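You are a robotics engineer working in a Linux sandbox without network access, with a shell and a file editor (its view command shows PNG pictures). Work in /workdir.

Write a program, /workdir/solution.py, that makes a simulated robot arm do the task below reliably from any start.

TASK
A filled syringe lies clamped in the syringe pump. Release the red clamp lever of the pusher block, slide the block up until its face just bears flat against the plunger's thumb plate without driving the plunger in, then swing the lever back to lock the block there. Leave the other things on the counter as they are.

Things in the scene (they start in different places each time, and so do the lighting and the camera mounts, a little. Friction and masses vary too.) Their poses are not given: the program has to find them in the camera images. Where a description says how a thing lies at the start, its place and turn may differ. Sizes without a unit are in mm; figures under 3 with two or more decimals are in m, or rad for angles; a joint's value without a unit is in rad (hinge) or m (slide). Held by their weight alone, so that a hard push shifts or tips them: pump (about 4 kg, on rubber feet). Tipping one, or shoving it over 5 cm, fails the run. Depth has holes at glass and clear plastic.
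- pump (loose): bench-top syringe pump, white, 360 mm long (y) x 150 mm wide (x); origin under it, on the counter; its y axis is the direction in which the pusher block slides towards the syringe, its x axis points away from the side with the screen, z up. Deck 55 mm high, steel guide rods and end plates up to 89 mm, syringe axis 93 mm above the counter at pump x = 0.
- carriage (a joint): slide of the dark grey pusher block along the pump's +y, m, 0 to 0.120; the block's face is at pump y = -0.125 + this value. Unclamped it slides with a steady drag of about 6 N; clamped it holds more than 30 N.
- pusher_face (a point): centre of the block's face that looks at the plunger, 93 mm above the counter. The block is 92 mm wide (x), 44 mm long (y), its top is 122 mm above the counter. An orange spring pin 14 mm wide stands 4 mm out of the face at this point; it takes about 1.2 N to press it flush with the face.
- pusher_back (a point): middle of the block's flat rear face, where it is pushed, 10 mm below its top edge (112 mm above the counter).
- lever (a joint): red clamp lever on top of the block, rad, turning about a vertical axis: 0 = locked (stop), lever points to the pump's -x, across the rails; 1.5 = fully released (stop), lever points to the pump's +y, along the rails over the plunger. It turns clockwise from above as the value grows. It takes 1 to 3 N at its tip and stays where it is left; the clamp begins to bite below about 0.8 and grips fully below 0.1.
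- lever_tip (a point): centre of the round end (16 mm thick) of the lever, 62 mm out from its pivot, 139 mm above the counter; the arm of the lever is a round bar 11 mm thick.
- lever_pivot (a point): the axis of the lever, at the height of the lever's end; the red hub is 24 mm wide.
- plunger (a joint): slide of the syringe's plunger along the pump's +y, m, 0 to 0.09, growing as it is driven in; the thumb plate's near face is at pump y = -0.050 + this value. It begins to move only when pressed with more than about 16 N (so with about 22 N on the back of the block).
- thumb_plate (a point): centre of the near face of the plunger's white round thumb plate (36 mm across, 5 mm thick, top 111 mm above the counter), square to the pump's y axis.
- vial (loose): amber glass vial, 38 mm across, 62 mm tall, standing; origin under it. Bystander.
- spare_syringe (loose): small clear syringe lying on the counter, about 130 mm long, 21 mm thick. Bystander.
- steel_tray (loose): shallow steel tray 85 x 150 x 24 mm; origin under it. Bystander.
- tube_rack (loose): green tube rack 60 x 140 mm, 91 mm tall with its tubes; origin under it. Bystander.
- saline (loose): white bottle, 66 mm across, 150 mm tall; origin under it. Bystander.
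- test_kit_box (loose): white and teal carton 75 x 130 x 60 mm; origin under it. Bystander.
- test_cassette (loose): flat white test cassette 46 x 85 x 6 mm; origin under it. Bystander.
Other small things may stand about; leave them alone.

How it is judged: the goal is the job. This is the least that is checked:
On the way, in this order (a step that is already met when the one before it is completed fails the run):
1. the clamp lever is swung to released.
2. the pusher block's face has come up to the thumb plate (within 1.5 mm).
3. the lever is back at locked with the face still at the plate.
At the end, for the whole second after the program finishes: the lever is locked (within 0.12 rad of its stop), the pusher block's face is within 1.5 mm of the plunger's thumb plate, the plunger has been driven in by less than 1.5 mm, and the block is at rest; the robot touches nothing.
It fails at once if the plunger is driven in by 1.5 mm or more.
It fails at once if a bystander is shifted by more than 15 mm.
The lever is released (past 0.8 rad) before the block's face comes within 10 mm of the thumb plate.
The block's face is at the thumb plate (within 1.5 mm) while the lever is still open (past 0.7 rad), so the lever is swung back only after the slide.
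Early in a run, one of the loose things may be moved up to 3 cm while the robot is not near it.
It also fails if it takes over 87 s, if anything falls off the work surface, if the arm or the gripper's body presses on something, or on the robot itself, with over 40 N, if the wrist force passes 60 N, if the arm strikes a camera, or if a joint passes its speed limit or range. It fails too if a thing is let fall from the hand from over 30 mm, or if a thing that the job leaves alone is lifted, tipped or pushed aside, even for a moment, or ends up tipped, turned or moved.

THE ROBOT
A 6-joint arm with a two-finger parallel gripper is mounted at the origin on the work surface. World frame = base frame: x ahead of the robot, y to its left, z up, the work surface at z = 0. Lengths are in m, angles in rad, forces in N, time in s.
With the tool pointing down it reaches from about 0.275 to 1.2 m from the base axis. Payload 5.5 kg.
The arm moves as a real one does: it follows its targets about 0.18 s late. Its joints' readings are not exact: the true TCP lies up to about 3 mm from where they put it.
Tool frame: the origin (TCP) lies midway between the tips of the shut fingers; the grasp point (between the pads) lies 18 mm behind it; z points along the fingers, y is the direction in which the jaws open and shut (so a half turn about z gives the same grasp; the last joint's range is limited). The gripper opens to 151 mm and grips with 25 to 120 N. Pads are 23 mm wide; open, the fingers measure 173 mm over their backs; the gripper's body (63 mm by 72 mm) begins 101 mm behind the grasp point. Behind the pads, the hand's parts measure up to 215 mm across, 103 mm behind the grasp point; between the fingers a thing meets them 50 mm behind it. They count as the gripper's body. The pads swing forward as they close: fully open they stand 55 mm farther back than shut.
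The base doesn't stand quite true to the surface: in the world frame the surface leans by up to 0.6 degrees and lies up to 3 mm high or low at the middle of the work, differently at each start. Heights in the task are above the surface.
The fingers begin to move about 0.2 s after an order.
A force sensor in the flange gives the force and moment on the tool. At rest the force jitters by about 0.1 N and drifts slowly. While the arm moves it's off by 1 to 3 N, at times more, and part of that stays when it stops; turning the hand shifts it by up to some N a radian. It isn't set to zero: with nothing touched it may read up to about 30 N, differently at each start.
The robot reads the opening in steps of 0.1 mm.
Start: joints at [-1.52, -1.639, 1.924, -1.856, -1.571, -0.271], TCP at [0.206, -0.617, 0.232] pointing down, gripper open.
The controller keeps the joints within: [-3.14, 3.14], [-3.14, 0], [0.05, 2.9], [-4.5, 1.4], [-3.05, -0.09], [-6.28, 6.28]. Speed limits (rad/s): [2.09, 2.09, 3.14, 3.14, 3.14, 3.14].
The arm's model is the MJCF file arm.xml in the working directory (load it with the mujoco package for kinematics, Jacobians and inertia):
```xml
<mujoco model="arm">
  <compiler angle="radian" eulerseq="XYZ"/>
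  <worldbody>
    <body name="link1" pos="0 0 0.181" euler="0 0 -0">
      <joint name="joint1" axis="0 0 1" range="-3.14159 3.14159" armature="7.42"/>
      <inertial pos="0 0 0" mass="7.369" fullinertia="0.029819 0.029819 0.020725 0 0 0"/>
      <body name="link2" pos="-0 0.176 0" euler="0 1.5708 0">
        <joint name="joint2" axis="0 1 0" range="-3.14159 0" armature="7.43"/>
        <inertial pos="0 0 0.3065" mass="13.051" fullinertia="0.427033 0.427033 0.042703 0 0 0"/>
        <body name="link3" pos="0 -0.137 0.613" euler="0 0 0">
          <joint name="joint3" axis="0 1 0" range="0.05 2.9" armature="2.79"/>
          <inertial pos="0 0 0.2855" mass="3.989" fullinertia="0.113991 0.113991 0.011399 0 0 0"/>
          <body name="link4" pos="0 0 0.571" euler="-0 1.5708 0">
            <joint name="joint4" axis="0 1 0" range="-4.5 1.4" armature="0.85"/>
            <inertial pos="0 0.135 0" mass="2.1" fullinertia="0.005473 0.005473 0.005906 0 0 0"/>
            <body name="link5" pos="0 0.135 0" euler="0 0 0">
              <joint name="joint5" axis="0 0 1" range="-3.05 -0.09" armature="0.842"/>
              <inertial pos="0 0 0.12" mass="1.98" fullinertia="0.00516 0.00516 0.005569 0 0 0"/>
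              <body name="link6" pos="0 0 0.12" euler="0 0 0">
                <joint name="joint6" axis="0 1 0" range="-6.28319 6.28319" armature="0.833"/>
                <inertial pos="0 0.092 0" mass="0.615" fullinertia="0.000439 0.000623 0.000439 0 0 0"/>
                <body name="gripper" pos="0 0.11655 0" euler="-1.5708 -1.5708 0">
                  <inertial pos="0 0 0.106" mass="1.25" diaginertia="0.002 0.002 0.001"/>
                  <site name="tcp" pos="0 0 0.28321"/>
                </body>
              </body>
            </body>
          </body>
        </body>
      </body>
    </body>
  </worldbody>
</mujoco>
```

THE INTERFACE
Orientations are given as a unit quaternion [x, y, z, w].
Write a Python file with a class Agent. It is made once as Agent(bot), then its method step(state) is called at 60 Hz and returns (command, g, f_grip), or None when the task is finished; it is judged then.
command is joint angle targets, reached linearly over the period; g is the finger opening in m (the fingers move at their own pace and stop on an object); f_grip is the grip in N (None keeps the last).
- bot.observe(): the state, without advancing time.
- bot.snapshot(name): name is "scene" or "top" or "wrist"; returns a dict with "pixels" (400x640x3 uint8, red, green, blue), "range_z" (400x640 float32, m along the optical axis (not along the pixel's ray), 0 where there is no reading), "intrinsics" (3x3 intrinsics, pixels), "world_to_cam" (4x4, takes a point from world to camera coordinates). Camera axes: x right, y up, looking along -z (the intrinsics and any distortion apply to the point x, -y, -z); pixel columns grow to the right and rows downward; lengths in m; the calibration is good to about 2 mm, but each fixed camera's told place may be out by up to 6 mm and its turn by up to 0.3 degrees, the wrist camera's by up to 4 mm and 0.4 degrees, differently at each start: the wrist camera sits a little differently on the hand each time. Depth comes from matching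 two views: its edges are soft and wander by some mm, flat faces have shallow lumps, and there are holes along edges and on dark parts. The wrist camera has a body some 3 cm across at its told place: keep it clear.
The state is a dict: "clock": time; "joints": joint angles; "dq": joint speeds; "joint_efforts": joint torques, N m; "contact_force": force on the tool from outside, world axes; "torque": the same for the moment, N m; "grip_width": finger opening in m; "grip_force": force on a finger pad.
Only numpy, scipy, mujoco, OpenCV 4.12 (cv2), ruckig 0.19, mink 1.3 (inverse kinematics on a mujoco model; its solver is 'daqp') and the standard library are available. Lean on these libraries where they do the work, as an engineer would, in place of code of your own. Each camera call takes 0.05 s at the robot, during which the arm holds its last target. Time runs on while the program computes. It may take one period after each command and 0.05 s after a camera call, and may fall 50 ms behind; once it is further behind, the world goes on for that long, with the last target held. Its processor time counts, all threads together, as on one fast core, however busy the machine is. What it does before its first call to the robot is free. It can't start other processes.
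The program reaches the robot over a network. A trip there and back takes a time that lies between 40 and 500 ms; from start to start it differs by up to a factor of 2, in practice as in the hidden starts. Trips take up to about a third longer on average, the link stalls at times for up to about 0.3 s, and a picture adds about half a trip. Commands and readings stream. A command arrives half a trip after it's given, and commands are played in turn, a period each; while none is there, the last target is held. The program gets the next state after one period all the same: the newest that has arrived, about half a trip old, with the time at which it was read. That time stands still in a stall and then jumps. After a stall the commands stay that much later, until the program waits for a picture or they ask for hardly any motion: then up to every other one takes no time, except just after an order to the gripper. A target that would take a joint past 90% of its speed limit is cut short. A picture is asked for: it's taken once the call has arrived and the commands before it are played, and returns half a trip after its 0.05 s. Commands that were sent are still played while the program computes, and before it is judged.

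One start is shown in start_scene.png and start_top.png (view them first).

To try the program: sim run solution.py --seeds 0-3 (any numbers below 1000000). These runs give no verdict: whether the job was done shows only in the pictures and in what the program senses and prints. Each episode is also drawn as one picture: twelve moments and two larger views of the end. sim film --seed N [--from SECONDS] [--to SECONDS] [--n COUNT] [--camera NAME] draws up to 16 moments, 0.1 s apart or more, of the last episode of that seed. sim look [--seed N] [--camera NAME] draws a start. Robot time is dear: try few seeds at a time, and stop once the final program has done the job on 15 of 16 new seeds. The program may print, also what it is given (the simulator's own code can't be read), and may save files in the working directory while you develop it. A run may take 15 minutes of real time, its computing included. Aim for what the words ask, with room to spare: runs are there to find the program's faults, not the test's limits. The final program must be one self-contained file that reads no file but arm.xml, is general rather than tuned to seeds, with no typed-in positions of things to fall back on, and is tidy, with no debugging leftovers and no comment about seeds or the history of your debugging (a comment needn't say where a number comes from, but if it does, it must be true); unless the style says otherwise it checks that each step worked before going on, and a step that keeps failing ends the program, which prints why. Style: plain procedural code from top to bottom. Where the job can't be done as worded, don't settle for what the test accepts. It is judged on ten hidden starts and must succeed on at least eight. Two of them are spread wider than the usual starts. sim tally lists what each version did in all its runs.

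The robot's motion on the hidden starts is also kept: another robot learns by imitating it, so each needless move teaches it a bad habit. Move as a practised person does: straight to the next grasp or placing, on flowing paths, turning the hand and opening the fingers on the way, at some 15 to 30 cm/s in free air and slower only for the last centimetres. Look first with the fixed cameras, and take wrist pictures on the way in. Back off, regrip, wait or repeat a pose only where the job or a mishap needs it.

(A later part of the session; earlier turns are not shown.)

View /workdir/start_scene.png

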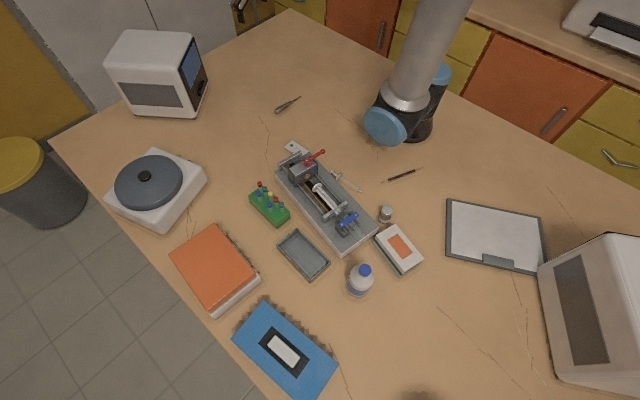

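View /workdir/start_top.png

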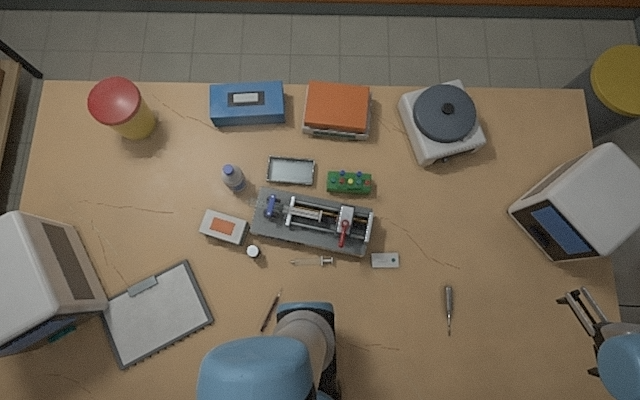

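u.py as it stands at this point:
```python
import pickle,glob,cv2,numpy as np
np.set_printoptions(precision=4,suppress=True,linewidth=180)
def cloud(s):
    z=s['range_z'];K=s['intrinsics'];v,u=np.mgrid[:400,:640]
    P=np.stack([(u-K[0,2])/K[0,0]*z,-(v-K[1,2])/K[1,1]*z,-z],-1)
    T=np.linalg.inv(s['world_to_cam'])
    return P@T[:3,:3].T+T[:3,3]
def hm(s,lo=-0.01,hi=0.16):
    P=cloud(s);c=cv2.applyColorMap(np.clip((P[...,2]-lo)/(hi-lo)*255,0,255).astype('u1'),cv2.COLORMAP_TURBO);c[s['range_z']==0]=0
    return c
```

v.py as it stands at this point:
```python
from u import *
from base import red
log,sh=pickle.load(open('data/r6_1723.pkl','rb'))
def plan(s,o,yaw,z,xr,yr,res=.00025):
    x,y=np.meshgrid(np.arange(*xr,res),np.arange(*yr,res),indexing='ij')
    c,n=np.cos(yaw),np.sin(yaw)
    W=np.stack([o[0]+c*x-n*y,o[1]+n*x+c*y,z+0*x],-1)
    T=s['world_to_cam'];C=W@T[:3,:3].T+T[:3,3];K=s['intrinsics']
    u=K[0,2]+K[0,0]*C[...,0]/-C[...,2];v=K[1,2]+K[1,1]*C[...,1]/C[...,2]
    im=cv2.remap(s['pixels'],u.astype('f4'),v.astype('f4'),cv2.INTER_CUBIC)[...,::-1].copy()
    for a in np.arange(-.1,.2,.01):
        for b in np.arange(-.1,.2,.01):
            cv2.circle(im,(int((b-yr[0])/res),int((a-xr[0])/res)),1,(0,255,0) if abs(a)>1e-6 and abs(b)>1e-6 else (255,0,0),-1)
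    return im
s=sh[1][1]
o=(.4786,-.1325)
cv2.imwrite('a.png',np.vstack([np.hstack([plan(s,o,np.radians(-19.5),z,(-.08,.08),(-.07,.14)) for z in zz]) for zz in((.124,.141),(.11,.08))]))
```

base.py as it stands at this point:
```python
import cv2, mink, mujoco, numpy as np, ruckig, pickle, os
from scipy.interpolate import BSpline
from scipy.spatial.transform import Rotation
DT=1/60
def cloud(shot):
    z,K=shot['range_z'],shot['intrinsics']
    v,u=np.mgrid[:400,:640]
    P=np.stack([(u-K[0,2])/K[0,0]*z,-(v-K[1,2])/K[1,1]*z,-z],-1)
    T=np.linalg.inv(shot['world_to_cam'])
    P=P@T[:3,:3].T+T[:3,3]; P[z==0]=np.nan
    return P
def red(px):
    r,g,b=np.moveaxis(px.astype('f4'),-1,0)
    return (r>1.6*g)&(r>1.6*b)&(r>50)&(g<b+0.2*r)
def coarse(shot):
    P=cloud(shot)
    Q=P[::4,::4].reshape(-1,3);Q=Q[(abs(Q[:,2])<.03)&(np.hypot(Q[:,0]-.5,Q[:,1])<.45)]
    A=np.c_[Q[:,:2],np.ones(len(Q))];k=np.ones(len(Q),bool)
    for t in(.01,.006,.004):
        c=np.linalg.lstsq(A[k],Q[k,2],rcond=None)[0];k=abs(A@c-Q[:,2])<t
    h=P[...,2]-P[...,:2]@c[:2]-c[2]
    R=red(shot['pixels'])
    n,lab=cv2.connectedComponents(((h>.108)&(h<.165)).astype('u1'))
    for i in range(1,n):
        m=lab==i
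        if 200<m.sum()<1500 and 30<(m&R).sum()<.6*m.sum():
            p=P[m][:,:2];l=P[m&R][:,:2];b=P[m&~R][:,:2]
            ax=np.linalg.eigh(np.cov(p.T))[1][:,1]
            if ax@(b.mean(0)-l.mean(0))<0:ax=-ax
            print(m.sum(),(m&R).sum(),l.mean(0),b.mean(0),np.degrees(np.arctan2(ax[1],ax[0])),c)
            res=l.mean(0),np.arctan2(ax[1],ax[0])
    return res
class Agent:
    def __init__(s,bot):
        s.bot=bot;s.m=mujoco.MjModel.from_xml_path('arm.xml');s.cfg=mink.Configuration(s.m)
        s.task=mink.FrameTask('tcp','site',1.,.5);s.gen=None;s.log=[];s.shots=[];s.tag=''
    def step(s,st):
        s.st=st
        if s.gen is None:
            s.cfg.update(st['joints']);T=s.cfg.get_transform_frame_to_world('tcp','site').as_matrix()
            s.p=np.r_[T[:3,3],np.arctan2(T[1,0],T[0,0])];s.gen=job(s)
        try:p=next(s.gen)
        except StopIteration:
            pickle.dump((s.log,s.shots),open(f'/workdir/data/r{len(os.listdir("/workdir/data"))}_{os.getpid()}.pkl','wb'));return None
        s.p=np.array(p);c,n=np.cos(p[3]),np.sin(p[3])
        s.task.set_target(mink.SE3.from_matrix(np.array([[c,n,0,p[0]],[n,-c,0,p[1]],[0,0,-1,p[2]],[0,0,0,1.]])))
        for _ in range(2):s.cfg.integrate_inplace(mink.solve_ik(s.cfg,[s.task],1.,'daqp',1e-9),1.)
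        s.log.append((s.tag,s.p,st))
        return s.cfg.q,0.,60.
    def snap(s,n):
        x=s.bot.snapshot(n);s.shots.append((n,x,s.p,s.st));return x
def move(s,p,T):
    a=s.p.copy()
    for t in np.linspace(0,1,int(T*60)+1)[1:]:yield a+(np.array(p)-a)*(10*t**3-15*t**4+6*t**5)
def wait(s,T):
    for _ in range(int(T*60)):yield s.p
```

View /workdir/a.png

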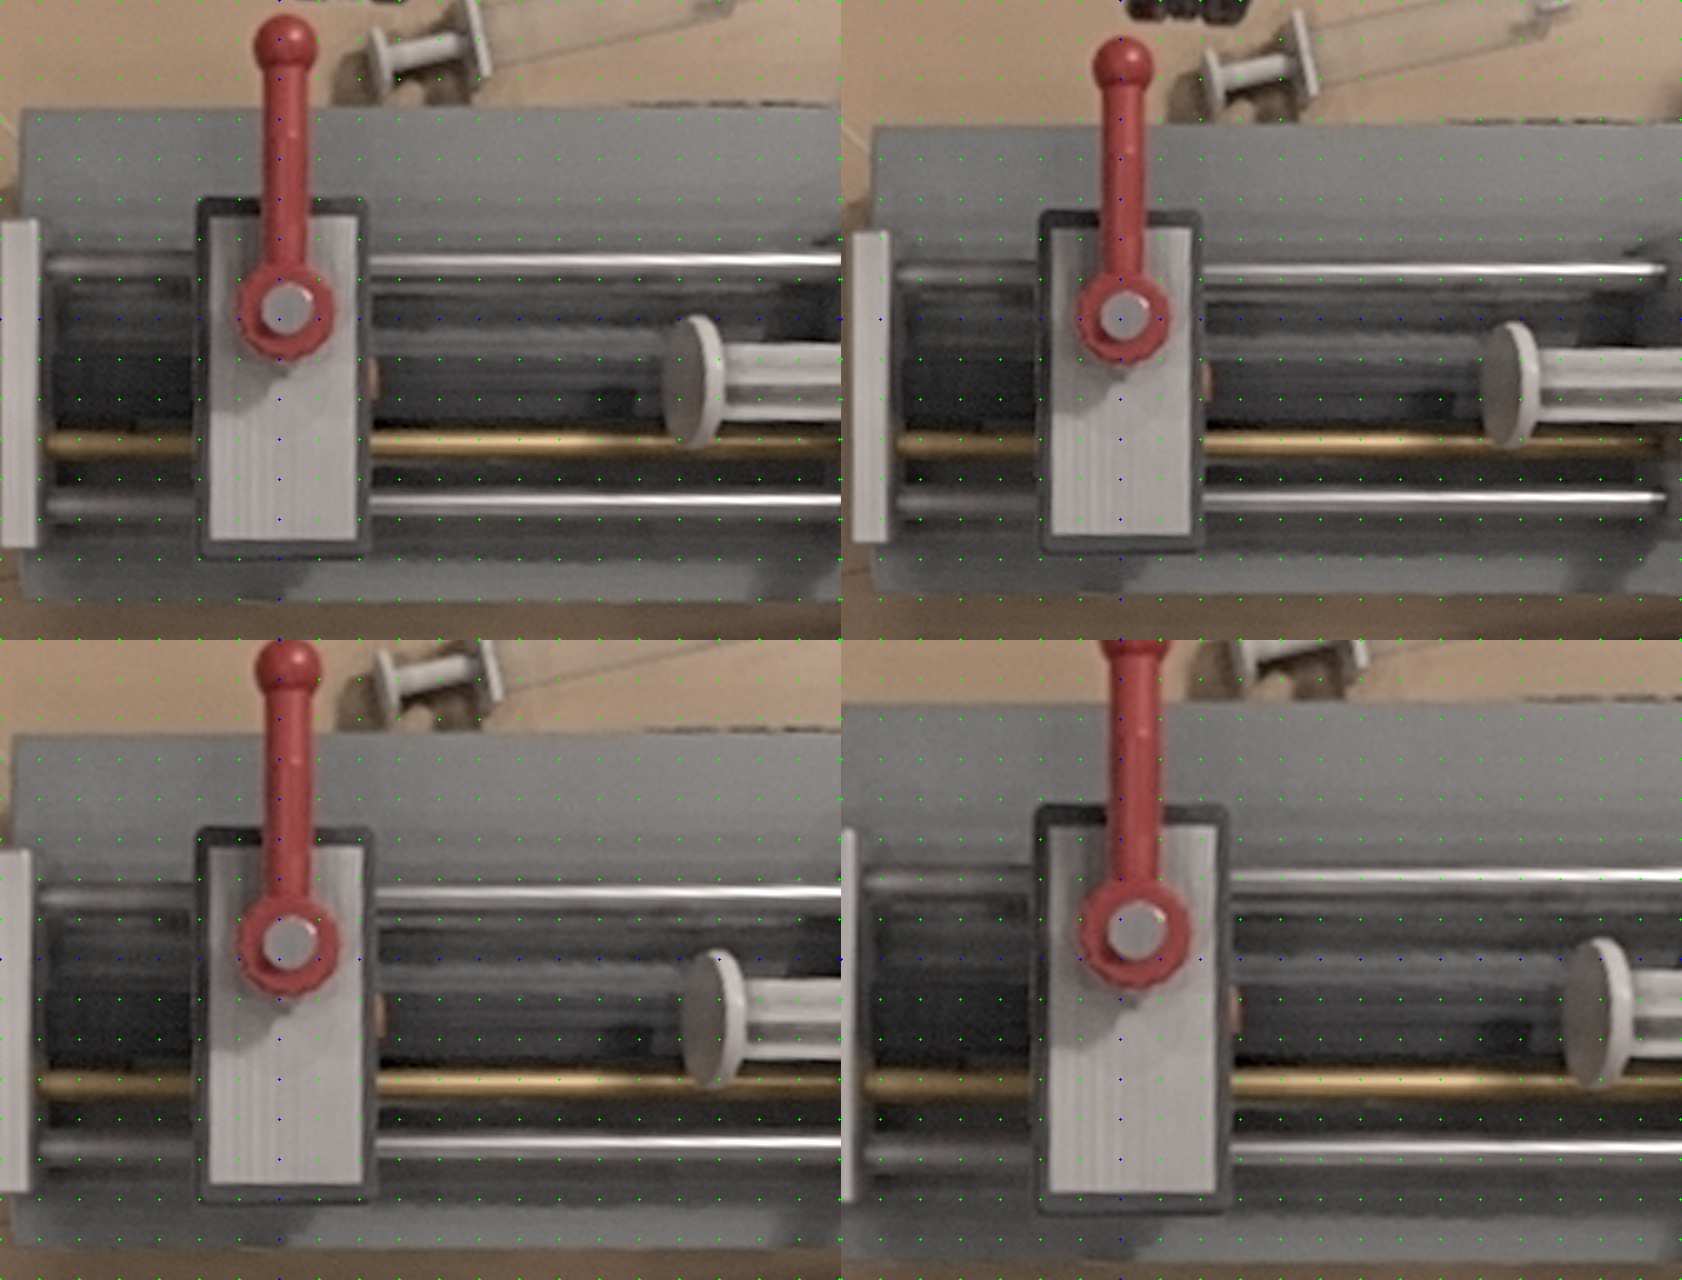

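```bash
cd /workdir; python - <<'E'
s=open('base.py').read()
s=s.replace("if 200<m.sum()<1500 and 30<(m&R).sum()<.6*m.sum():","if 200<m.sum()<1500 and 30<(m&R).sum()<.6*m.sum() and np.ptp(P[m][:,1])<.15 and abs(P[m][:,1].mean())<.4:")
s+='''
def Rz(a):return np.array([[np.cos(a),-np.sin(a),0],[np.sin(a),np.cos(a),0],[0,0,1]])
def fine(shot,l,yaw):
    P=cloud(shot);near=np.hypot(P[...,0]-l[0],P[...,1]-l[1])<.09
    R=red(shot['pixels'])
    top=near&~R&(abs(P[...,2]-.122)<.012);zt=np.median(P[top][:,2]);z0=zt-.122
    n,lab=cv2.connectedComponents(R.astype('u1'))
    k=np.bincount(lab[R&near&(P[...,2]>zt+.005)]).argmax()
    cs,_=cv2.findContours((lab==k).astype('u1'),cv2.RETR_EXTERNAL,cv2.CHAIN_APPROX_NONE)
    m=cv2.drawContours(np.zeros((400,640),'u1'),cs,-1,1,-1);v,u=np.nonzero(m)
    K=shot['intrinsics'];T=np.linalg.inv(shot['world_to_cam'])
    d=np.stack([(u-K[0,2])/K[0,0],-(v-K[1,2])/K[1,1],-1+0*u],-1)@T[:3,:3].T
    L=(T[:3,3]+d*((z0+.139-T[2,3])/d[:,2:]))[:,:2]
    ax=np.linalg.eigh(np.cov(L.T))[1][:,1];ax*=np.sign(ax@[np.cos(yaw),np.sin(yaw)])
    a=(L-L.mean(0))@ax;piv=L.mean(0)+ax*((a.min()+.070+a.max()-.012)/2)
    yaw=np.arctan2(ax[1],ax[0]);o=np.r_[piv,z0]
    Q=(P-o)@Rz(yaw);q=Q[(abs(Q[...,0]-.016)<.010)&(Q[...,1]>.035)&(abs(Q[...,2]-.103)<.006)]
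    y=np.percentile(q[:,1],2);y=np.median(q[q[:,1]<y+.003,1])
    print('fine',o,np.degrees(yaw),np.ptp(a),'plate',y)
    return o,yaw,y
'''
open('base.py','w').write(s)
E
cat base.py > e2.py; cat >> e2.py <<'E'
def job(s):
    l,yaw=coarse(s.snap('top'))
    ex=np.array([np.cos(yaw),np.sin(yaw)]);ey=np.array([-ex[1],ex[0]])
    yield from move(s,[*(l-.035*ex-.025*ey),.22,yaw+np.pi/4],3);yield from wait(s,.1)
    o,yaw,py=fine(s.snap('wrist'),l,yaw);R=Rz(yaw)
    W=lambda x,y,z:np.r_[o+R@[x,y,z],yaw+np.pi/2]
    def arc(th,sg,r=.048):
        d=np.array([-np.cos(th),np.sin(th)]);t=np.array([np.sin(th),np.cos(th)])
        return r*d-sg*(.0055*t+[.0105,.0115])
    def creep(d,v,F,dmax):
        f0=np.mean([x[2]['contact_force'] for x in s.log[-8:]],0);d=np.r_[R@d,0]
        for i in range(int(dmax/v*60)):
            yield s.p+d*v/60
            if -(s.st['contact_force']-f0)@d[:3]>F:print(s.tag,'hit',i*v/60);break
    a=arc(0,1)
    yield from move(s,W(a[0],a[1]-.012,.17),1);yield from move(s,W(a[0],a[1]-.012,.130),.8);yield from wait(s,.3);s.snap('wrist')
    s.tag='rel'
    yield from move(s,W(*a,.130),.8)
    for th in 1.35*(1-np.cos(np.linspace(0,np.pi,120)))/2:yield W(*arc(th,1),.130)
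    s.tag='relstop';yield from wait(s,.4);yield from creep([1,0,0],.005,7,.016);yield from wait(s,.4);s.snap('wrist')
    s.tag='hop';q=R.T@(s.p[:3]-o)
    yield from move(s,W(q[0]-.008,q[1],.165),.6);yield from move(s,W(.016,-.044,.165),1);yield from move(s,W(.016,-.044,.110),.8);yield from wait(s,.3);s.snap('wrist')
    s.tag='push';yield from move(s,W(.016,-.025,.110),1.2)
    yield from move(s,W(.016,py-.044-.0115-.012,.110),2);yield from wait(s,.4);s.snap('wrist')
    s.tag='creep';yield from creep([0,1,0],.002,6,.02);yield from wait(s,.5);s.snap('wrist')
    s.tag='hop2';q=R.T@(s.p[:3]-o);o=o+R@[0,py-.022,0]
    yield from move(s,s.p-np.r_[R@[0,.008,0],0],.5);yield from wait(s,1.);s.snap('wrist')
    a=arc(1.5,-1,.044)
    yield from move(s,s.p+[0,0,.055,0],.7);yield from move(s,W(a[0]+.012,a[1],.165),1);yield from move(s,W(a[0]+.012,a[1],.130),.7);yield from wait(s,.3)
    s.tag='lock';yield from move(s,W(*a,.130),.8)
    for u in (1-np.cos(np.linspace(0,np.pi,120)))/2:yield W(*arc(1.5-1.35*u,-1,.044+.006*min(1,1.5*u)),.130)
    s.tag='lockstop';yield from wait(s,.4);yield from creep([0,-1,0],.005,7,.016);yield from wait(s,.4)
    s.tag='out';yield from move(s,s.p+np.r_[R@[0,.008,.04],0],.7);yield from move(s,W(-.02,-.03,.19),1);s.snap('wrist')
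E
sim run e2.py --seeds 0; ls data
```

```text
seed 0: ran (39.03 s)
  peaks (forces smoothed over 0.04 s; joint_speed as a share of its limit): {'wrist_N': 22.62, 'joint_speed': 0.47}
  printed:
    429 71 [ 0.45916881 -0.1178932 ] [ 0.49716884 -0.13076635] -22.314803002580284 [-0.00024001  0.00702447  0.00626525]
    fine [ 0.47846517 -0.13371456  0.001527  ] -19.68357082507178 0.08157773612335656 plate 0.11021416883853288
    relstop hit 0.012
    creep hit 0.015000000000000001
    lockstop hit 0.007750000000000001
seed 0 drawn, picture: /workdir/pics/film_8_0.png
1 run
g0_911.pkl
g1_905.pkl
g2_909.pkl
g3_910.pkl
g4_1391.pkl
g5_1393.pkl
r6_1723.pkl
r7_2546.pkl
```

```bash
cd /workdir; cat > v.py <<'E'
from u import *
from base import Rz
import mujoco
log,sh=pickle.load(open('data/r7_2546.pkl','rb'))
m=mujoco.MjModel.from_xml_path('arm.xml');D=mujoco.MjData(m)
o=np.array([0.47846517,-0.13371456,0.001527]);R=Rz(np.radians(-19.68))
last=None
for i,(tag,p,st) in enumerate(log):
    if tag=='':f0=st['contact_force'];continue
    D.qpos[:]=st['joints'];mujoco.mj_kinematics(m,D)
    if i%(6 if tag in('creep','relstop','lockstop') else 12)==0:print(f"{tag:8s} {st['clock']:.2f}",np.round((p[:3]-o)@R*1e3,1),np.round((D.site_xpos[0]-o)@R*1e3,1),np.round((st['contact_force']-f0)@R,1))
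r=[s['pixels'][...,::-1] for n,s,p,st in sh if n=='wrist'];print(len(r))
cv2.imwrite('a.png',np.vstack([np.hstack([cv2.resize(x[:300,160:480],None,fx=1.6,fy=1.6) for x in r[i:i+4]]) for i in(0,4)]))
E
python v.py
```

View /workdir/a.png

```text
rel      5.43 [-58.5 -29.  130. ] [-58.5 -29.  130.3] [ 0.1 -0.2 -0.1]
rel      5.75 [-58.5 -27.5 130. ] [-58.5 -28.9 130. ] [ 0.3 -0.4 -0.1]
rel      5.95 [-58.5 -22.5 130. ] [-58.5 -27.6 130. ] [ 0.8 -0.6 -0. ]
rel      6.16 [-58.5 -18.  130. ] [-58.5 -23.3 130. ] [-0.  -0.1 -0.3]
rel      6.36 [-58.5 -17.  130. ] [-58.5 -19.  130. ] [ 0.4 -0.1 -0.2]
rel      6.55 [-58.7 -15.4 130. ] [-58.5 -17.3 130. ] [ 0.2 -1.   0.1]
rel      6.75 [-58.8 -10.7 130. ] [-58.6 -15.8 130.1] [ 0.1 -1.8  0.3]
rel      6.95 [-58.1  -3.4 130. ] [-58.8 -11.8 130. ] [-1.1 -2.3  0.7]
rel      7.15 [-55.7   5.5 130. ] [-58.3  -5.1 129.9] [-1.9 -2.3  0.8]
rel      7.35 [-51.2  14.6 130. ] [-56.4   3.4 129.9] [-2.4 -2.1  0.8]
rel      7.55 [-44.9  22.5 130. ] [-52.4  12.3 129.9] [-2.6 -1.1  0.3]
rel      7.76 [-37.9  28.3 130. ] [-46.3  20.8 129.8] [-3.2 -0.4  0.3]
rel      7.95 [-31.8  31.9 130. ] [-39.9  26.9 129.7] [-3.9  0.   0.1]
rel      8.16 [-27.7  33.7 130. ] [-33.4  31.1 129.8] [-2.7 -0.7 -0.2]
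relstop  8.36 [-26.4  34.1 130. ] [-29.   33.3 129.7] [-2.8 -0.6  0.3]
relstop  8.45 [-26.4  34.1 130. ] [-27.8  33.8 129.8] [-3.1  0.3  0.5]
relstop  8.56 [-26.4  34.1 130. ] [-27.1  34.1 129.7] [-2.8  0.6  0.4]
relstop  8.66 [-26.4  34.1 130. ] [-26.9  34.2 129.7] [-3.   0.3 -0.1]
relstop  8.75 [-26.3  34.1 130. ] [-26.8  34.2 129.7] [-3.   0.4 -0.1]
relstop  8.86 [-25.8  34.1 130. ] [-26.8  34.2 129.7] [-2.8  0.4 -0. ]
relstop  8.95 [-25.3  34.1 130. ] [-26.6  34.3 129.7] [-3.4  0.4  0.2]
relstop  9.06 [-24.8  34.1 130. ] [-26.3  34.3 129.7] [-3.5  0.6  0.1]
relstop  9.16 [-24.3  34.1 130. ] [-25.9  34.3 129.7] [-3.1  0.8  0.1]
relstop  9.26 [-23.8  34.1 130. ] [-25.4  34.3 129.7] [-3.4  0.5  0.4]
relstop  9.35 [-23.3  34.1 130. ] [-24.9  34.3 129.7] [-2.8  0.9  0.2]
relstop  9.45 [-22.8  34.1 130. ] [-24.4  34.3 129.7] [-3.3  1.1  0. ]
relstop  9.55 [-22.3  34.1 130. ] [-24.   34.3 129.7] [-3.1  1.2 -0. ]
relstop  9.66 [-21.8  34.1 130. ] [-23.5  34.3 129.7] [-3.1  0.7  0. ]
relstop  9.76 [-21.3  34.1 130. ] [-23.2  34.3 129.7] [-3.1  0.8  0. ]
relstop  9.85 [-20.8  34.1 130. ] [-22.7  34.3 129.7] [-2.9  1.4  0.5]
relstop  9.95 [-20.3  34.1 130. ] [-22.3  34.4 129.7] [-3.1  1.3  0.6]
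relstop  10.06 [-19.8  34.1 130. ] [-21.7  34.4 129.7] [-3.1  1.7  0.3]
relstop  10.15 [-19.3  34.1 130. ] [-21.3  34.4 129.7] [-3.2  1.9  0.2]
relstop  10.26 [-18.8  34.1 130. ] [-20.7  34.4 129.7] [-3.4  1.6  0.1]
relstop  10.35 [-18.3  34.1 130. ] [-20.3  34.4 129.7] [-3.1  1.6  0.1]
relstop  10.45 [-17.8  34.1 130. ] [-19.8  34.4 129.7] [-3.3  2.1 -0.1]
relstop  10.56 [-17.3  34.1 130. ] [-19.2  34.4 129.7] [-3.5  2.4  0.2]
relstop  10.66 [-16.8  34.1 130. ] [-18.7  34.4 129.7] [-2.7  2.2  0.1]
relstop  10.76 [-16.3  34.1 130. ] [-18.2  34.4 129.7] [-3.3  1.6  0.2]
relstop  10.86 [-15.8  34.1 130. ] [-17.7  34.4 129.7] [-3.2  2.2  0.4]
relstop  10.96 [-15.3  34.1 130. ] [-17.2  34.4 129.7] [-3.1  2.2 -0.3]
relstop  11.06 [-14.8  34.1 130. ] [-16.9  34.4 129.6] [-5.6  2.3  1.2]
relstop  11.15 [-14.3  34.1 130. ] [-16.6  34.4 129.5] [-9.2  2.5  2.9]
relstop  11.25 [-14.3  34.1 130. ] [-16.3  34.5 129.4] [-12.7   2.4   5.5]
relstop  11.36 [-14.3  34.1 130. ] [-16.1  34.5 129.4] [-16.8   2.5   8.1]
relstop  11.45 [-14.3  34.1 130. ] [-15.9  34.5 129.3] [-18.5   2.6   9.5]
relstop  11.56 [-14.3  34.1 130. ] [-15.9  34.5 129.3] [-19.2   2.4  10.3]
hop      11.88 [-16.   34.1 137.3] [-15.9  34.5 129.4] [-18.3   2.1   8.1]
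hop      12.07 [-20.6  34.1 157.7] [-17.   34.4 135.1] [-3.3  0.2 -3.9]
hop      12.28 [-22.3  34.1 165. ] [-19.4  34.1 153. ] [-0.8  0.2  0.1]
hop      12.48 [-20.1  29.6 165. ] [-21.7  34.  163.3] [0.5 0.3 0.4]
hop      12.68 [-10.1   9.3 165. ] [-20.3  30.2 164.8] [-0.3  0.4 -0.4]
hop      12.88 [  3.8 -19.2 165. ] [-11.5  12.5 165. ] [-0.7  0.5  0.3]
hop      13.07 [ 13.8 -39.5 165. ] [  0.9 -12.6 165.1] [0.8 0.3 0.1]
hop      13.27 [ 16. -44. 165.] [ 11.  -33.5 165. ] [-0.2 -1.  -0.5]
hop      13.47 [ 16.  -44.  159.3] [ 15.3 -42.5 165. ] [-0.7 -0.4  0.1]
hop      13.68 [ 16.  -44.  137.5] [ 16.1 -43.9 159.8] [ 0.4 -0.1  0.9]
hop      13.88 [ 16.  -44.  115.7] [ 16.2 -44.  142.1] [-0.7  0.3  0.5]
hop      14.08 [ 16. -44. 110.] [ 16.  -44.  120.3] [-0.1 -0.1  0.3]
hop      14.28 [ 16. -44. 110.] [ 15.9 -44.  111.5] [-0.1 -0.4 -0.1]
push     14.61 [ 16.  -43.9 110. ] [ 16. -44. 110.] [ 0.1 -0.7  0.2]
push     14.81 [ 16. -42. 110.] [ 16.  -43.8 110. ] [ 0.4 -0.4  0.3]
push     15.01 [ 16.  -37.4 110. ] [ 16.  -42.2 110. ] [-0.2 -0.7  0.1]
push     15.20 [ 16.  -31.6 110. ] [ 16.  -38.4 110. ] [ 0.1 -1.1  0.4]
push     15.40 [ 16. -27. 110.] [ 16.  -32.9 110. ] [ 0.1 -0.7 -0.2]
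push     15.60 [ 16.  -25.1 110. ] [ 16.  -28.6 110.1] [ 0.5 -7.1 -1.3]
push     15.81 [ 16.  -24.9 110. ] [ 16.  -26.1 110.1] [ 0.3 -6.3 -1.3]
push     16.00 [ 16.  -23.2 110. ] [ 16.  -25.5 110.1] [-0.  -6.  -1.1]
push     16.19 [ 16. -18. 110.] [ 16.  -24.1 110.1] [ 0.3 -6.4 -1.2]
push     16.40 [ 16.   -9.1 110. ] [ 16.  -19.6 110.1] [-1.1 -7.7 -0.5]
push     16.61 [ 16.    2.6 110. ] [ 16.  -12.7 110.1] [-0.7 -6.8 -0.1]
push     16.81 [ 16.   15.2 110. ] [ 16.1  -3.8 110.1] [-1.5 -7.1  1.1]
push     17.00 [ 16.   26.8 110. ] [ 16.1   7.6 110.2] [-1.8 -7.6  2.6]
push     17.21 [ 16.   35.7 110. ] [ 16.1  20.2 110.2] [-2.5 -7.   3.1]
push     17.40 [ 16.   40.9 110. ] [ 16.1  30.1 110.2] [-3.1 -7.4  4.1]
push     17.60 [ 16.   42.6 110. ] [ 16.1  37.4 110.2] [-3.2 -6.8  3.3]
push     17.81 [ 16.   42.7 110. ] [ 16.1  41.1 110.2] [-3.1 -6.1  3.9]
push     18.00 [ 16.   42.7 110. ] [ 16.1  42.  110.2] [-2.7 -5.9  4.3]
creep    18.32 [ 16.   42.9 110. ] [ 16.1  42.2 110.2] [-2.4 -6.4  4.1]
creep    18.38 [ 16.   43.1 110. ] [ 16.1  42.2 110.2] [-2.7 -6.1  4.2]
creep    18.52 [ 16.   43.3 110. ] [ 16.1  42.3 110.2] [-2.4 -6.3  4.3]
creep    18.62 [ 16.   43.5 110. ] [ 16.1  42.5 110.2] [-2.6 -6.2  3.8]
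creep    18.73 [ 16.   43.7 110. ] [ 16.1  42.7 110.2] [-2.8 -6.2  4.2]
creep    18.82 [ 16.   43.9 110. ] [ 16.1  42.9 110.2] [-2.8 -6.1  4.1]
creep    18.92 [ 16.   44.1 110. ] [ 16.1  43.1 110.2] [-2.5 -6.3  4.1]
creep    19.02 [ 16.   44.3 110. ] [ 16.1  43.3 110.2] [-2.2 -6.7  4.1]
creep    19.12 [ 16.   44.5 110. ] [ 16.1  43.5 110.2] [-2.1 -6.7  4.3]
creep    19.23 [ 16.   44.7 110. ] [ 16.1  43.7 110.2] [-2.2 -6.3  4.5]
creep    19.31 [ 16.   44.9 110. ] [ 16.1  43.9 110.2] [-2.4 -6.4  4. ]
creep    19.43 [ 16.   45.1 110. ] [ 16.1  44.1 110.2] [-2.5 -6.3  4. ]
creep    19.52 [ 16.   45.3 110. ] [ 16.1  44.3 110.2] [-2.1 -6.5  4.1]
creep    19.62 [ 16.   45.5 110. ] [ 16.1  44.5 110.2] [-2.2 -6.   4.4]
creep    19.72 [ 16.   45.7 110. ] [ 16.1  44.7 110.2] [-2.5 -6.2  4.7]
creep    19.82 [ 16.   45.9 110. ] [ 16.1  44.9 110.2] [-2.5 -6.3  4.4]
creep    19.93 [ 16.   46.1 110. ] [ 16.1  45.1 110.2] [-2.3 -6.2  4.6]
creep    20.02 [ 16.   46.3 110. ] [ 16.1  45.3 110.2] [-2.5 -6.   4.4]
creep    20.12 [ 16.   46.5 110. ] [ 16.1  45.5 110.2] [-2.5 -6.1  4.4]
creep    20.22 [ 16.   46.7 110. ] [ 16.1  45.7 110.2] [-2.5 -6.2  4.5]
creep    20.32 [ 16.   46.9 110. ] [ 16.1  45.9 110.2] [-2.2 -6.3  4.6]
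creep    20.42 [ 16.   47.1 110. ] [ 16.1  46.1 110.2] [-2.3 -6.3  4.4]
creep    20.52 [ 16.   47.3 110. ] [ 16.1  46.3 110.2] [-2.2 -6.4  4.3]
creep    20.62 [ 16.   47.5 110. ] [ 16.1  46.5 110.2] [-2.  -6.1  4.1]
creep    20.71 [ 16.   47.7 110. ] [ 16.1  46.7 110.2] [-2.1 -5.9  4. ]
creep    20.82 [ 16.   47.9 110. ] [ 16.1  46.9 110.2] [-2.2 -6.5  4.5]
creep    20.93 [ 16.   48.1 110. ] [ 16.1  47.1 110.2] [-2.5 -6.3  4.1]
creep    21.02 [ 16.   48.3 110. ] [ 16.1  47.3 110.2] [-2.6 -6.2  4.6]
creep    21.12 [ 16.   48.5 110. ] [ 16.1  47.5 110.2] [-2.6 -6.1  4.2]
creep    21.23 [ 16.   48.7 110. ] [ 16.1  47.7 110.2] [-2.  -6.4  4.6]
creep    21.32 [ 16.   48.9 110. ] [ 16.1  47.9 110.2] [-2.3 -6.3  4.4]
creep    21.43 [ 16.   49.1 110. ] [ 16.1  48.1 110.2] [-2.4 -5.9  4.7]
creep    21.52 [ 16.   49.3 110. ] [ 16.1  48.3 110.2] [-2.7 -5.8  4.5]
creep    21.62 [ 16.   49.5 110. ] [ 16.1  48.5 110.2] [-2.6 -6.2  4.4]
creep    21.73 [ 16.   49.7 110. ] [ 16.1  48.7 110.2] [-2.3 -6.1  4.3]
creep    21.82 [ 16.   49.9 110. ] [ 16.1  48.9 110.2] [-2.1 -5.9  4.2]
creep    21.92 [ 16.   50.1 110. ] [ 16.1  49.1 110.2] [-2.5 -6.1  4.7]
creep    22.02 [ 16.   50.3 110. ] [ 16.1  49.3 110.2] [-2.4 -6.   4.4]
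creep    22.12 [ 16.   50.5 110. ] [ 16.1  49.5 110.2] [-2.6 -6.2  4.4]
creep    22.15 [ 16.   50.7 110. ] [ 16.1  49.5 110.2] [-2.8 -6.   4.2]
creep    22.15 [ 16.   50.9 110. ] [ 16.1  49.5 110.2] [-2.8 -6.   4.2]
creep    22.42 [ 16.   51.1 110. ] [ 16.1  49.9 110.2] [-2.6 -6.   4.5]
creep    22.52 [ 16.   51.3 110. ] [ 16.1  50.1 110.2] [-2.5 -6.   4.3]
creep    22.62 [ 16.   51.5 110. ] [ 16.1  50.3 110.2] [-2.6 -6.2  4.5]
creep    22.73 [ 16.   51.7 110. ] [ 16.1  50.6 110.2] [-2.5 -6.4  3.9]
creep    22.82 [ 16.   51.9 110. ] [ 16.1  50.9 110.2] [-2.6 -5.5  3.9]
creep    22.93 [ 16.   52.1 110. ] [ 16.1  51.1 110.2] [-2.4 -5.8  4.5]
creep    23.02 [ 16.   52.3 110. ] [ 16.1  51.3 110.2] [-2.3 -6.2  4.3]
creep    23.12 [ 16.   52.5 110. ] [ 16.1  51.5 110.2] [-2.4 -6.6  4.6]
creep    23.23 [ 16.   52.7 110. ] [ 16.1  51.7 110.2] [-2.8 -6.1  4.3]
creep    23.32 [ 16.   52.9 110. ] [ 16.1  51.9 110.2] [-2.5 -6.2  4.3]
creep    23.43 [ 16.   53.1 110. ] [ 16.1  52.1 110.2] [-2.2 -6.3  4.4]
creep    23.52 [ 16.   53.3 110. ] [ 16.1  52.3 110.2] [-2.6 -6.7  4.4]
creep    23.62 [ 16.   53.5 110. ] [ 16.1  52.5 110.2] [-2.3 -7.1  4.1]
creep    23.73 [ 16.   53.7 110. ] [ 16.1  52.7 110.2] [-2.6 -7.3  4.4]
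creep    23.81 [ 16.   53.9 110. ] [ 16.1  52.8 110.2] [-2.6 -7.1  4.4]
creep    23.93 [ 16.   54.1 110. ] [ 16.1  53.1 110.2] [-2.4 -7.3  4. ]
creep    24.02 [ 16.   54.3 110. ] [ 16.1  53.2 110.2] [-2.8 -7.1  3.8]
creep    24.06 [ 16.   54.5 110. ] [ 16.1  53.3 110.2] [-2.5 -7.3  3.9]
creep    24.06 [ 16.   54.7 110. ] [ 16.1  53.3 110.2] [-2.5 -7.3  3.9]
creep    24.32 [ 16.   54.9 110. ] [ 16.1  53.7 110.3] [-2.1 -7.4  4.4]
creep    24.43 [ 16.   55.1 110. ] [ 16.1  53.8 110.3] [-2.1 -7.5  4.4]
creep    24.50 [ 16.   55.3 110. ] [ 16.1  53.9 110.3] [-2.4 -7.7  4.1]
creep    24.62 [ 16.   55.5 110. ] [ 16.1  54.3 110.3] [-2.6 -6.9  4.3]
creep    24.73 [ 16.   55.7 110. ] [ 16.1  54.5 110.3] [-3.3 -7.4  4.4]
creep    24.82 [ 16.   55.9 110. ] [ 16.1  54.8 110.3] [-3.1 -7.4  4.4]
creep    24.92 [ 16.   56.1 110. ] [ 16.1  55.  110.3] [-3.  -7.4  4.4]
creep    25.02 [ 16.   56.3 110. ] [ 16.1  55.2 110.3] [-2.6 -7.5  4.3]
creep    25.12 [ 16.   56.5 110. ] [ 16.1  55.4 110.3] [-2.8 -7.9  4.4]
creep    25.22 [ 16.   56.7 110. ] [ 16.1  55.6 110.3] [-2.8 -7.7  4.5]
creep    25.32 [ 16.   56.9 110. ] [ 16.1  55.8 110.3] [-3.1 -7.4  4.5]
creep    25.43 [ 16.   57.1 110. ] [ 16.1  56.  110.3] [-2.8 -7.6  4.1]
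creep    25.52 [ 16.   57.3 110. ] [ 16.1  56.2 110.3] [-2.8 -7.5  4.4]
creep    25.62 [ 16.   57.5 110. ] [ 16.1  56.3 110.3] [ -2.9 -10.1   4.6]
creep    25.73 [ 16.   57.7 110. ] [ 16.1  56.3 110.3] [ -3.1 -11.8   4.8]
creep    25.78 [ 16.   57.7 110. ] [ 16.1  56.4 110.3] [ -3.  -12.4   4.6]
creep    25.78 [ 16.   57.7 110. ] [ 16.1  56.4 110.3] [ -3.  -12.4   4.6]
creep    26.02 [ 16.   57.7 110. ] [ 16.2  56.4 110.3] [ -3.5 -15.2   4.6]
creep    26.12 [ 16.   57.7 110. ] [ 16.2  56.4 110.3] [ -3.2 -15.5   4.5]
creep    26.22 [ 16.   57.7 110. ] [ 16.2  56.4 110.3] [ -3.4 -15.6   4.4]
hop2     26.45 [ 16.   57.5 110. ] [ 16.2  56.4 110.3] [ -3.3 -15.6   4.4]
hop2     26.66 [ 16.   52.8 110. ] [ 16.2  56.2 110.3] [-3.  -9.9  4.8]
hop2     26.85 [ 16.   49.7 110. ] [ 16.   53.8 110. ] [-0.6 -0.9 -0. ]
hop2     26.92 [ 16.   49.7 110. ] [ 16.   52.3 110. ] [ 0.1 -0.5 -0.3]
hop2     27.26 [ 16.   49.7 110. ] [ 16.   49.8 110. ] [ 0.4  0.4 -0.4]
hop2     27.46 [ 16.   49.7 110. ] [ 16.   49.8 110. ] [ 0.4  0.  -0.4]
hop2     27.66 [ 16.   49.7 110. ] [ 16.   49.7 110. ] [ 0.5  0.4 -0.2]
hop2     27.85 [ 16.   49.7 110. ] [ 16.   49.7 110. ] [ 0.2  0.2 -0.3]
hop2     28.18 [ 16.   49.7 116.4] [ 16.   49.7 110.1] [ 0.5  0.1 -0.5]
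hop2     28.38 [ 16.   49.7 142.4] [ 15.8  49.8 115.5] [ 0.8 -0.1 -1.1]
hop2     28.42 [ 16.   49.7 163. ] [ 15.8  49.8 117.9] [-0.7 -0.4 -0.5]
hop2     28.79 [ 16.   50.2 165. ] [ 16.   49.7 142.2] [-0.1  0.  -1.3]
hop2     28.99 [ 17.3  63.1 165. ] [ 16.1  49.7 156.7] [ 0.7 -0.2  0.5]
hop2     29.18 [ 20.2  93.9 165. ] [ 16.2  50.3 163.8] [-0.1 -1.1 -0.1]
hop2     29.39 [ 23.2 126.5 165. ] [ 17.2  60.8 164.9] [-0.7 -1.3 -0.6]
hop2     29.58 [ 24.8 142.7 165. ] [ 19.7  86.  165. ] [-0.9 -0.6 -0.5]
hop2     29.78 [ 24.9 144.  164.5] [ 22.6 117.4 165. ] [-0.9  1.3  0.8]
hop2     29.98 [ 24.9 144.  153.6] [ 24.4 137.7 165. ] [0.8 1.  0.1]
hop2     30.15 [ 24.9 144.  136.2] [ 24.8 142.8 164.5] [ 0.1 -0.3  0.9]
hop2     30.38 [ 24.9 144.  130. ] [ 25.1 143.9 154. ] [ 0.4  0.5 -0.3]
hop2     30.59 [ 24.9 144.  130. ] [ 24.9 144.  138. ] [ 0.5  0.2 -0.2]
lock     30.79 [ 24.8 144.  130. ] [ 24.8 144.  131.1] [-0.1  0.1  0.5]
lock     30.99 [ 22. 144. 130.] [ 24.6 144.  130.1] [ 0.3 -0.4  0.9]
lock     31.19 [ 16.6 144.  130. ] [ 22.3 144.  130. ] [ 0.7 -0.2  0.2]
lock     31.39 [ 13.2 144.  130. ] [ 17.6 144.  130. ] [ 0.1 -0.2  0.2]
lock     31.58 [ 12.7 144.  130. ] [ 14.2 144.  130.1] [ 1.6  0.  -0.8]
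lock     31.79 [ 10.2 144.4 130. ] [ 13.  144.1 130.1] [ 1.9 -0.1 -0.5]
lock     31.82 [  4.8 144.9 130. ] [ 12.8 144.1 130.1] [ 2.3 -0.1 -0.2]
lock     32.19 [ -3.1 144.3 130. ] [  9.7 144.4 130.2] [ 2.9 -1.5 -0. ]
lock     32.38 [-12.4 141.8 130. ] [  5.1 144.7 130.2] [ 3.4 -1.2 -0.1]
lock     32.58 [-21.8 137.  130. ] [ -2.4 144.1 130.3] [ 3.7 -1.1 -0.1]
lock     32.78 [-29.5 130.1 130. ] [-11.4 141.7 130.3] [ 3.2 -0.6  0.7]
lock     32.99 [-34.3 122.6 130. ] [-21.1 136.9 130.3] [3.4 0.5 0.3]
lock     33.18 [-36.9 116.6 130. ] [-28.3 130.5 130.3] [4.3 2.  0.9]
lock     33.39 [-38.  113.2 130. ] [-33.4 123.1 130.3] [2.3 3.3 1.1]
lockstop 33.59 [-38.1 112.6 130. ] [-36.1 117.2 130.3] [3.9 3.  0. ]
lockstop 33.69 [-38.1 112.6 130. ] [-36.9 115.2 130.3] [ 3.8  3.3 -0.1]
lockstop 33.79 [-38.1 112.6 130. ] [-37.3 113.9 130.3] [3.8 3.2 0.5]
lockstop 33.89 [-38.1 112.6 130. ] [-37.5 113.2 130.3] [4.  3.  0.7]
lockstop 33.99 [-38.1 112.2 130. ] [-37.7 113.  130.3] [3.6 3.  0.4]
lockstop 34.09 [-38.1 111.7 130. ] [-37.7 112.9 130.3] [3.5 3.4 0.6]
lockstop 34.18 [-38.1 111.2 130. ] [-37.7 112.6 130.3] [3.  3.6 0.7]
lockstop 34.29 [-38.1 110.7 130. ] [-37.7 112.1 130.3] [2.7 3.6 0.9]
lockstop 34.39 [-38.1 110.2 130. ] [-37.8 111.7 130.3] [2.5 3.6 1. ]
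lockstop 34.39 [-38.1 109.7 130. ] [-37.8 111.7 130.3] [2.5 3.6 1. ]
lockstop 34.58 [-38.1 109.2 130. ] [-37.8 110.9 130.2] [1.9 3.7 1.7]
lockstop 34.68 [-38.1 108.7 130. ] [-37.8 110.7 130.2] [1.7 3.9 2.2]
lockstop 34.79 [-38.1 108.2 130. ] [-37.9 110.3 130.2] [1.2 4.4 2.2]
lockstop 34.88 [-38.1 107.7 130. ] [-37.9 109.9 130.2] [0.8 4.4 2.3]
lockstop 34.98 [-38.1 107.2 130. ] [-37.9 109.5 130.2] [0.7 4.4 2.2]
lockstop 35.09 [-38.1 106.7 130. ] [-37.9 108.9 130.2] [0.7 4.5 2.3]
lockstop 35.19 [-38.1 106.2 130. ] [-38.  108.5 130.2] [-0.2  4.9  2.5]
lockstop 35.28 [-38.1 105.7 130. ] [-38.  108.  130.1] [-1.1  5.4  2.8]
lockstop 35.38 [-38.1 105.2 130. ] [-38.  107.7 130.1] [-0.6  7.4  3.2]
lockstop 35.49 [-38.1 104.8 130. ] [-38.  107.4 130.1] [-0.5 10.7  3. ]
lockstop 35.59 [-38.1 104.8 130. ] [-38.1 107.1 130.1] [-0.8 13.6  3.5]
lockstop 35.68 [-38.1 104.8 130. ] [-38.1 106.9 130.1] [-0.8 16.7  3.4]
lockstop 35.79 [-38.1 104.8 130. ] [-38.1 106.7 130.1] [-1.  20.   4.1]
out      35.98 [-38.1 105.1 131.4] [-38.1 106.6 130.1] [-1.  21.4  4.3]
out      36.19 [-38.1 108.1 146.5] [-38.5 106.8 131.3] [  4.8  15.8 -12.8]
out      36.39 [-38.1 111.9 165.3] [-38.4 107.8 143.8] [ 0.  -0.6 -0.6]
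out      36.59 [-38.1 112.8 170. ] [-37.9 111.1 161.4] [-0.1  0.3  0.7]
out      36.79 [-36.8 108.9 171.4] [-37.9 112.4 168.8] [ 0.1 -0.   0. ]
out      36.98 [-31.8  93.9 176.9] [-37.  109.4 171. ] [ 0.3  0.8 -0.1]
out      37.19 [-25.2  74.  184.2] [-32.6  96.2 176. ] [ 0.8 -0.4  0. ]
out      37.39 [-20.8  60.7 189.1] [-26.4  77.8 182.8] [ 0.4 -0.8  0.3]
8
```

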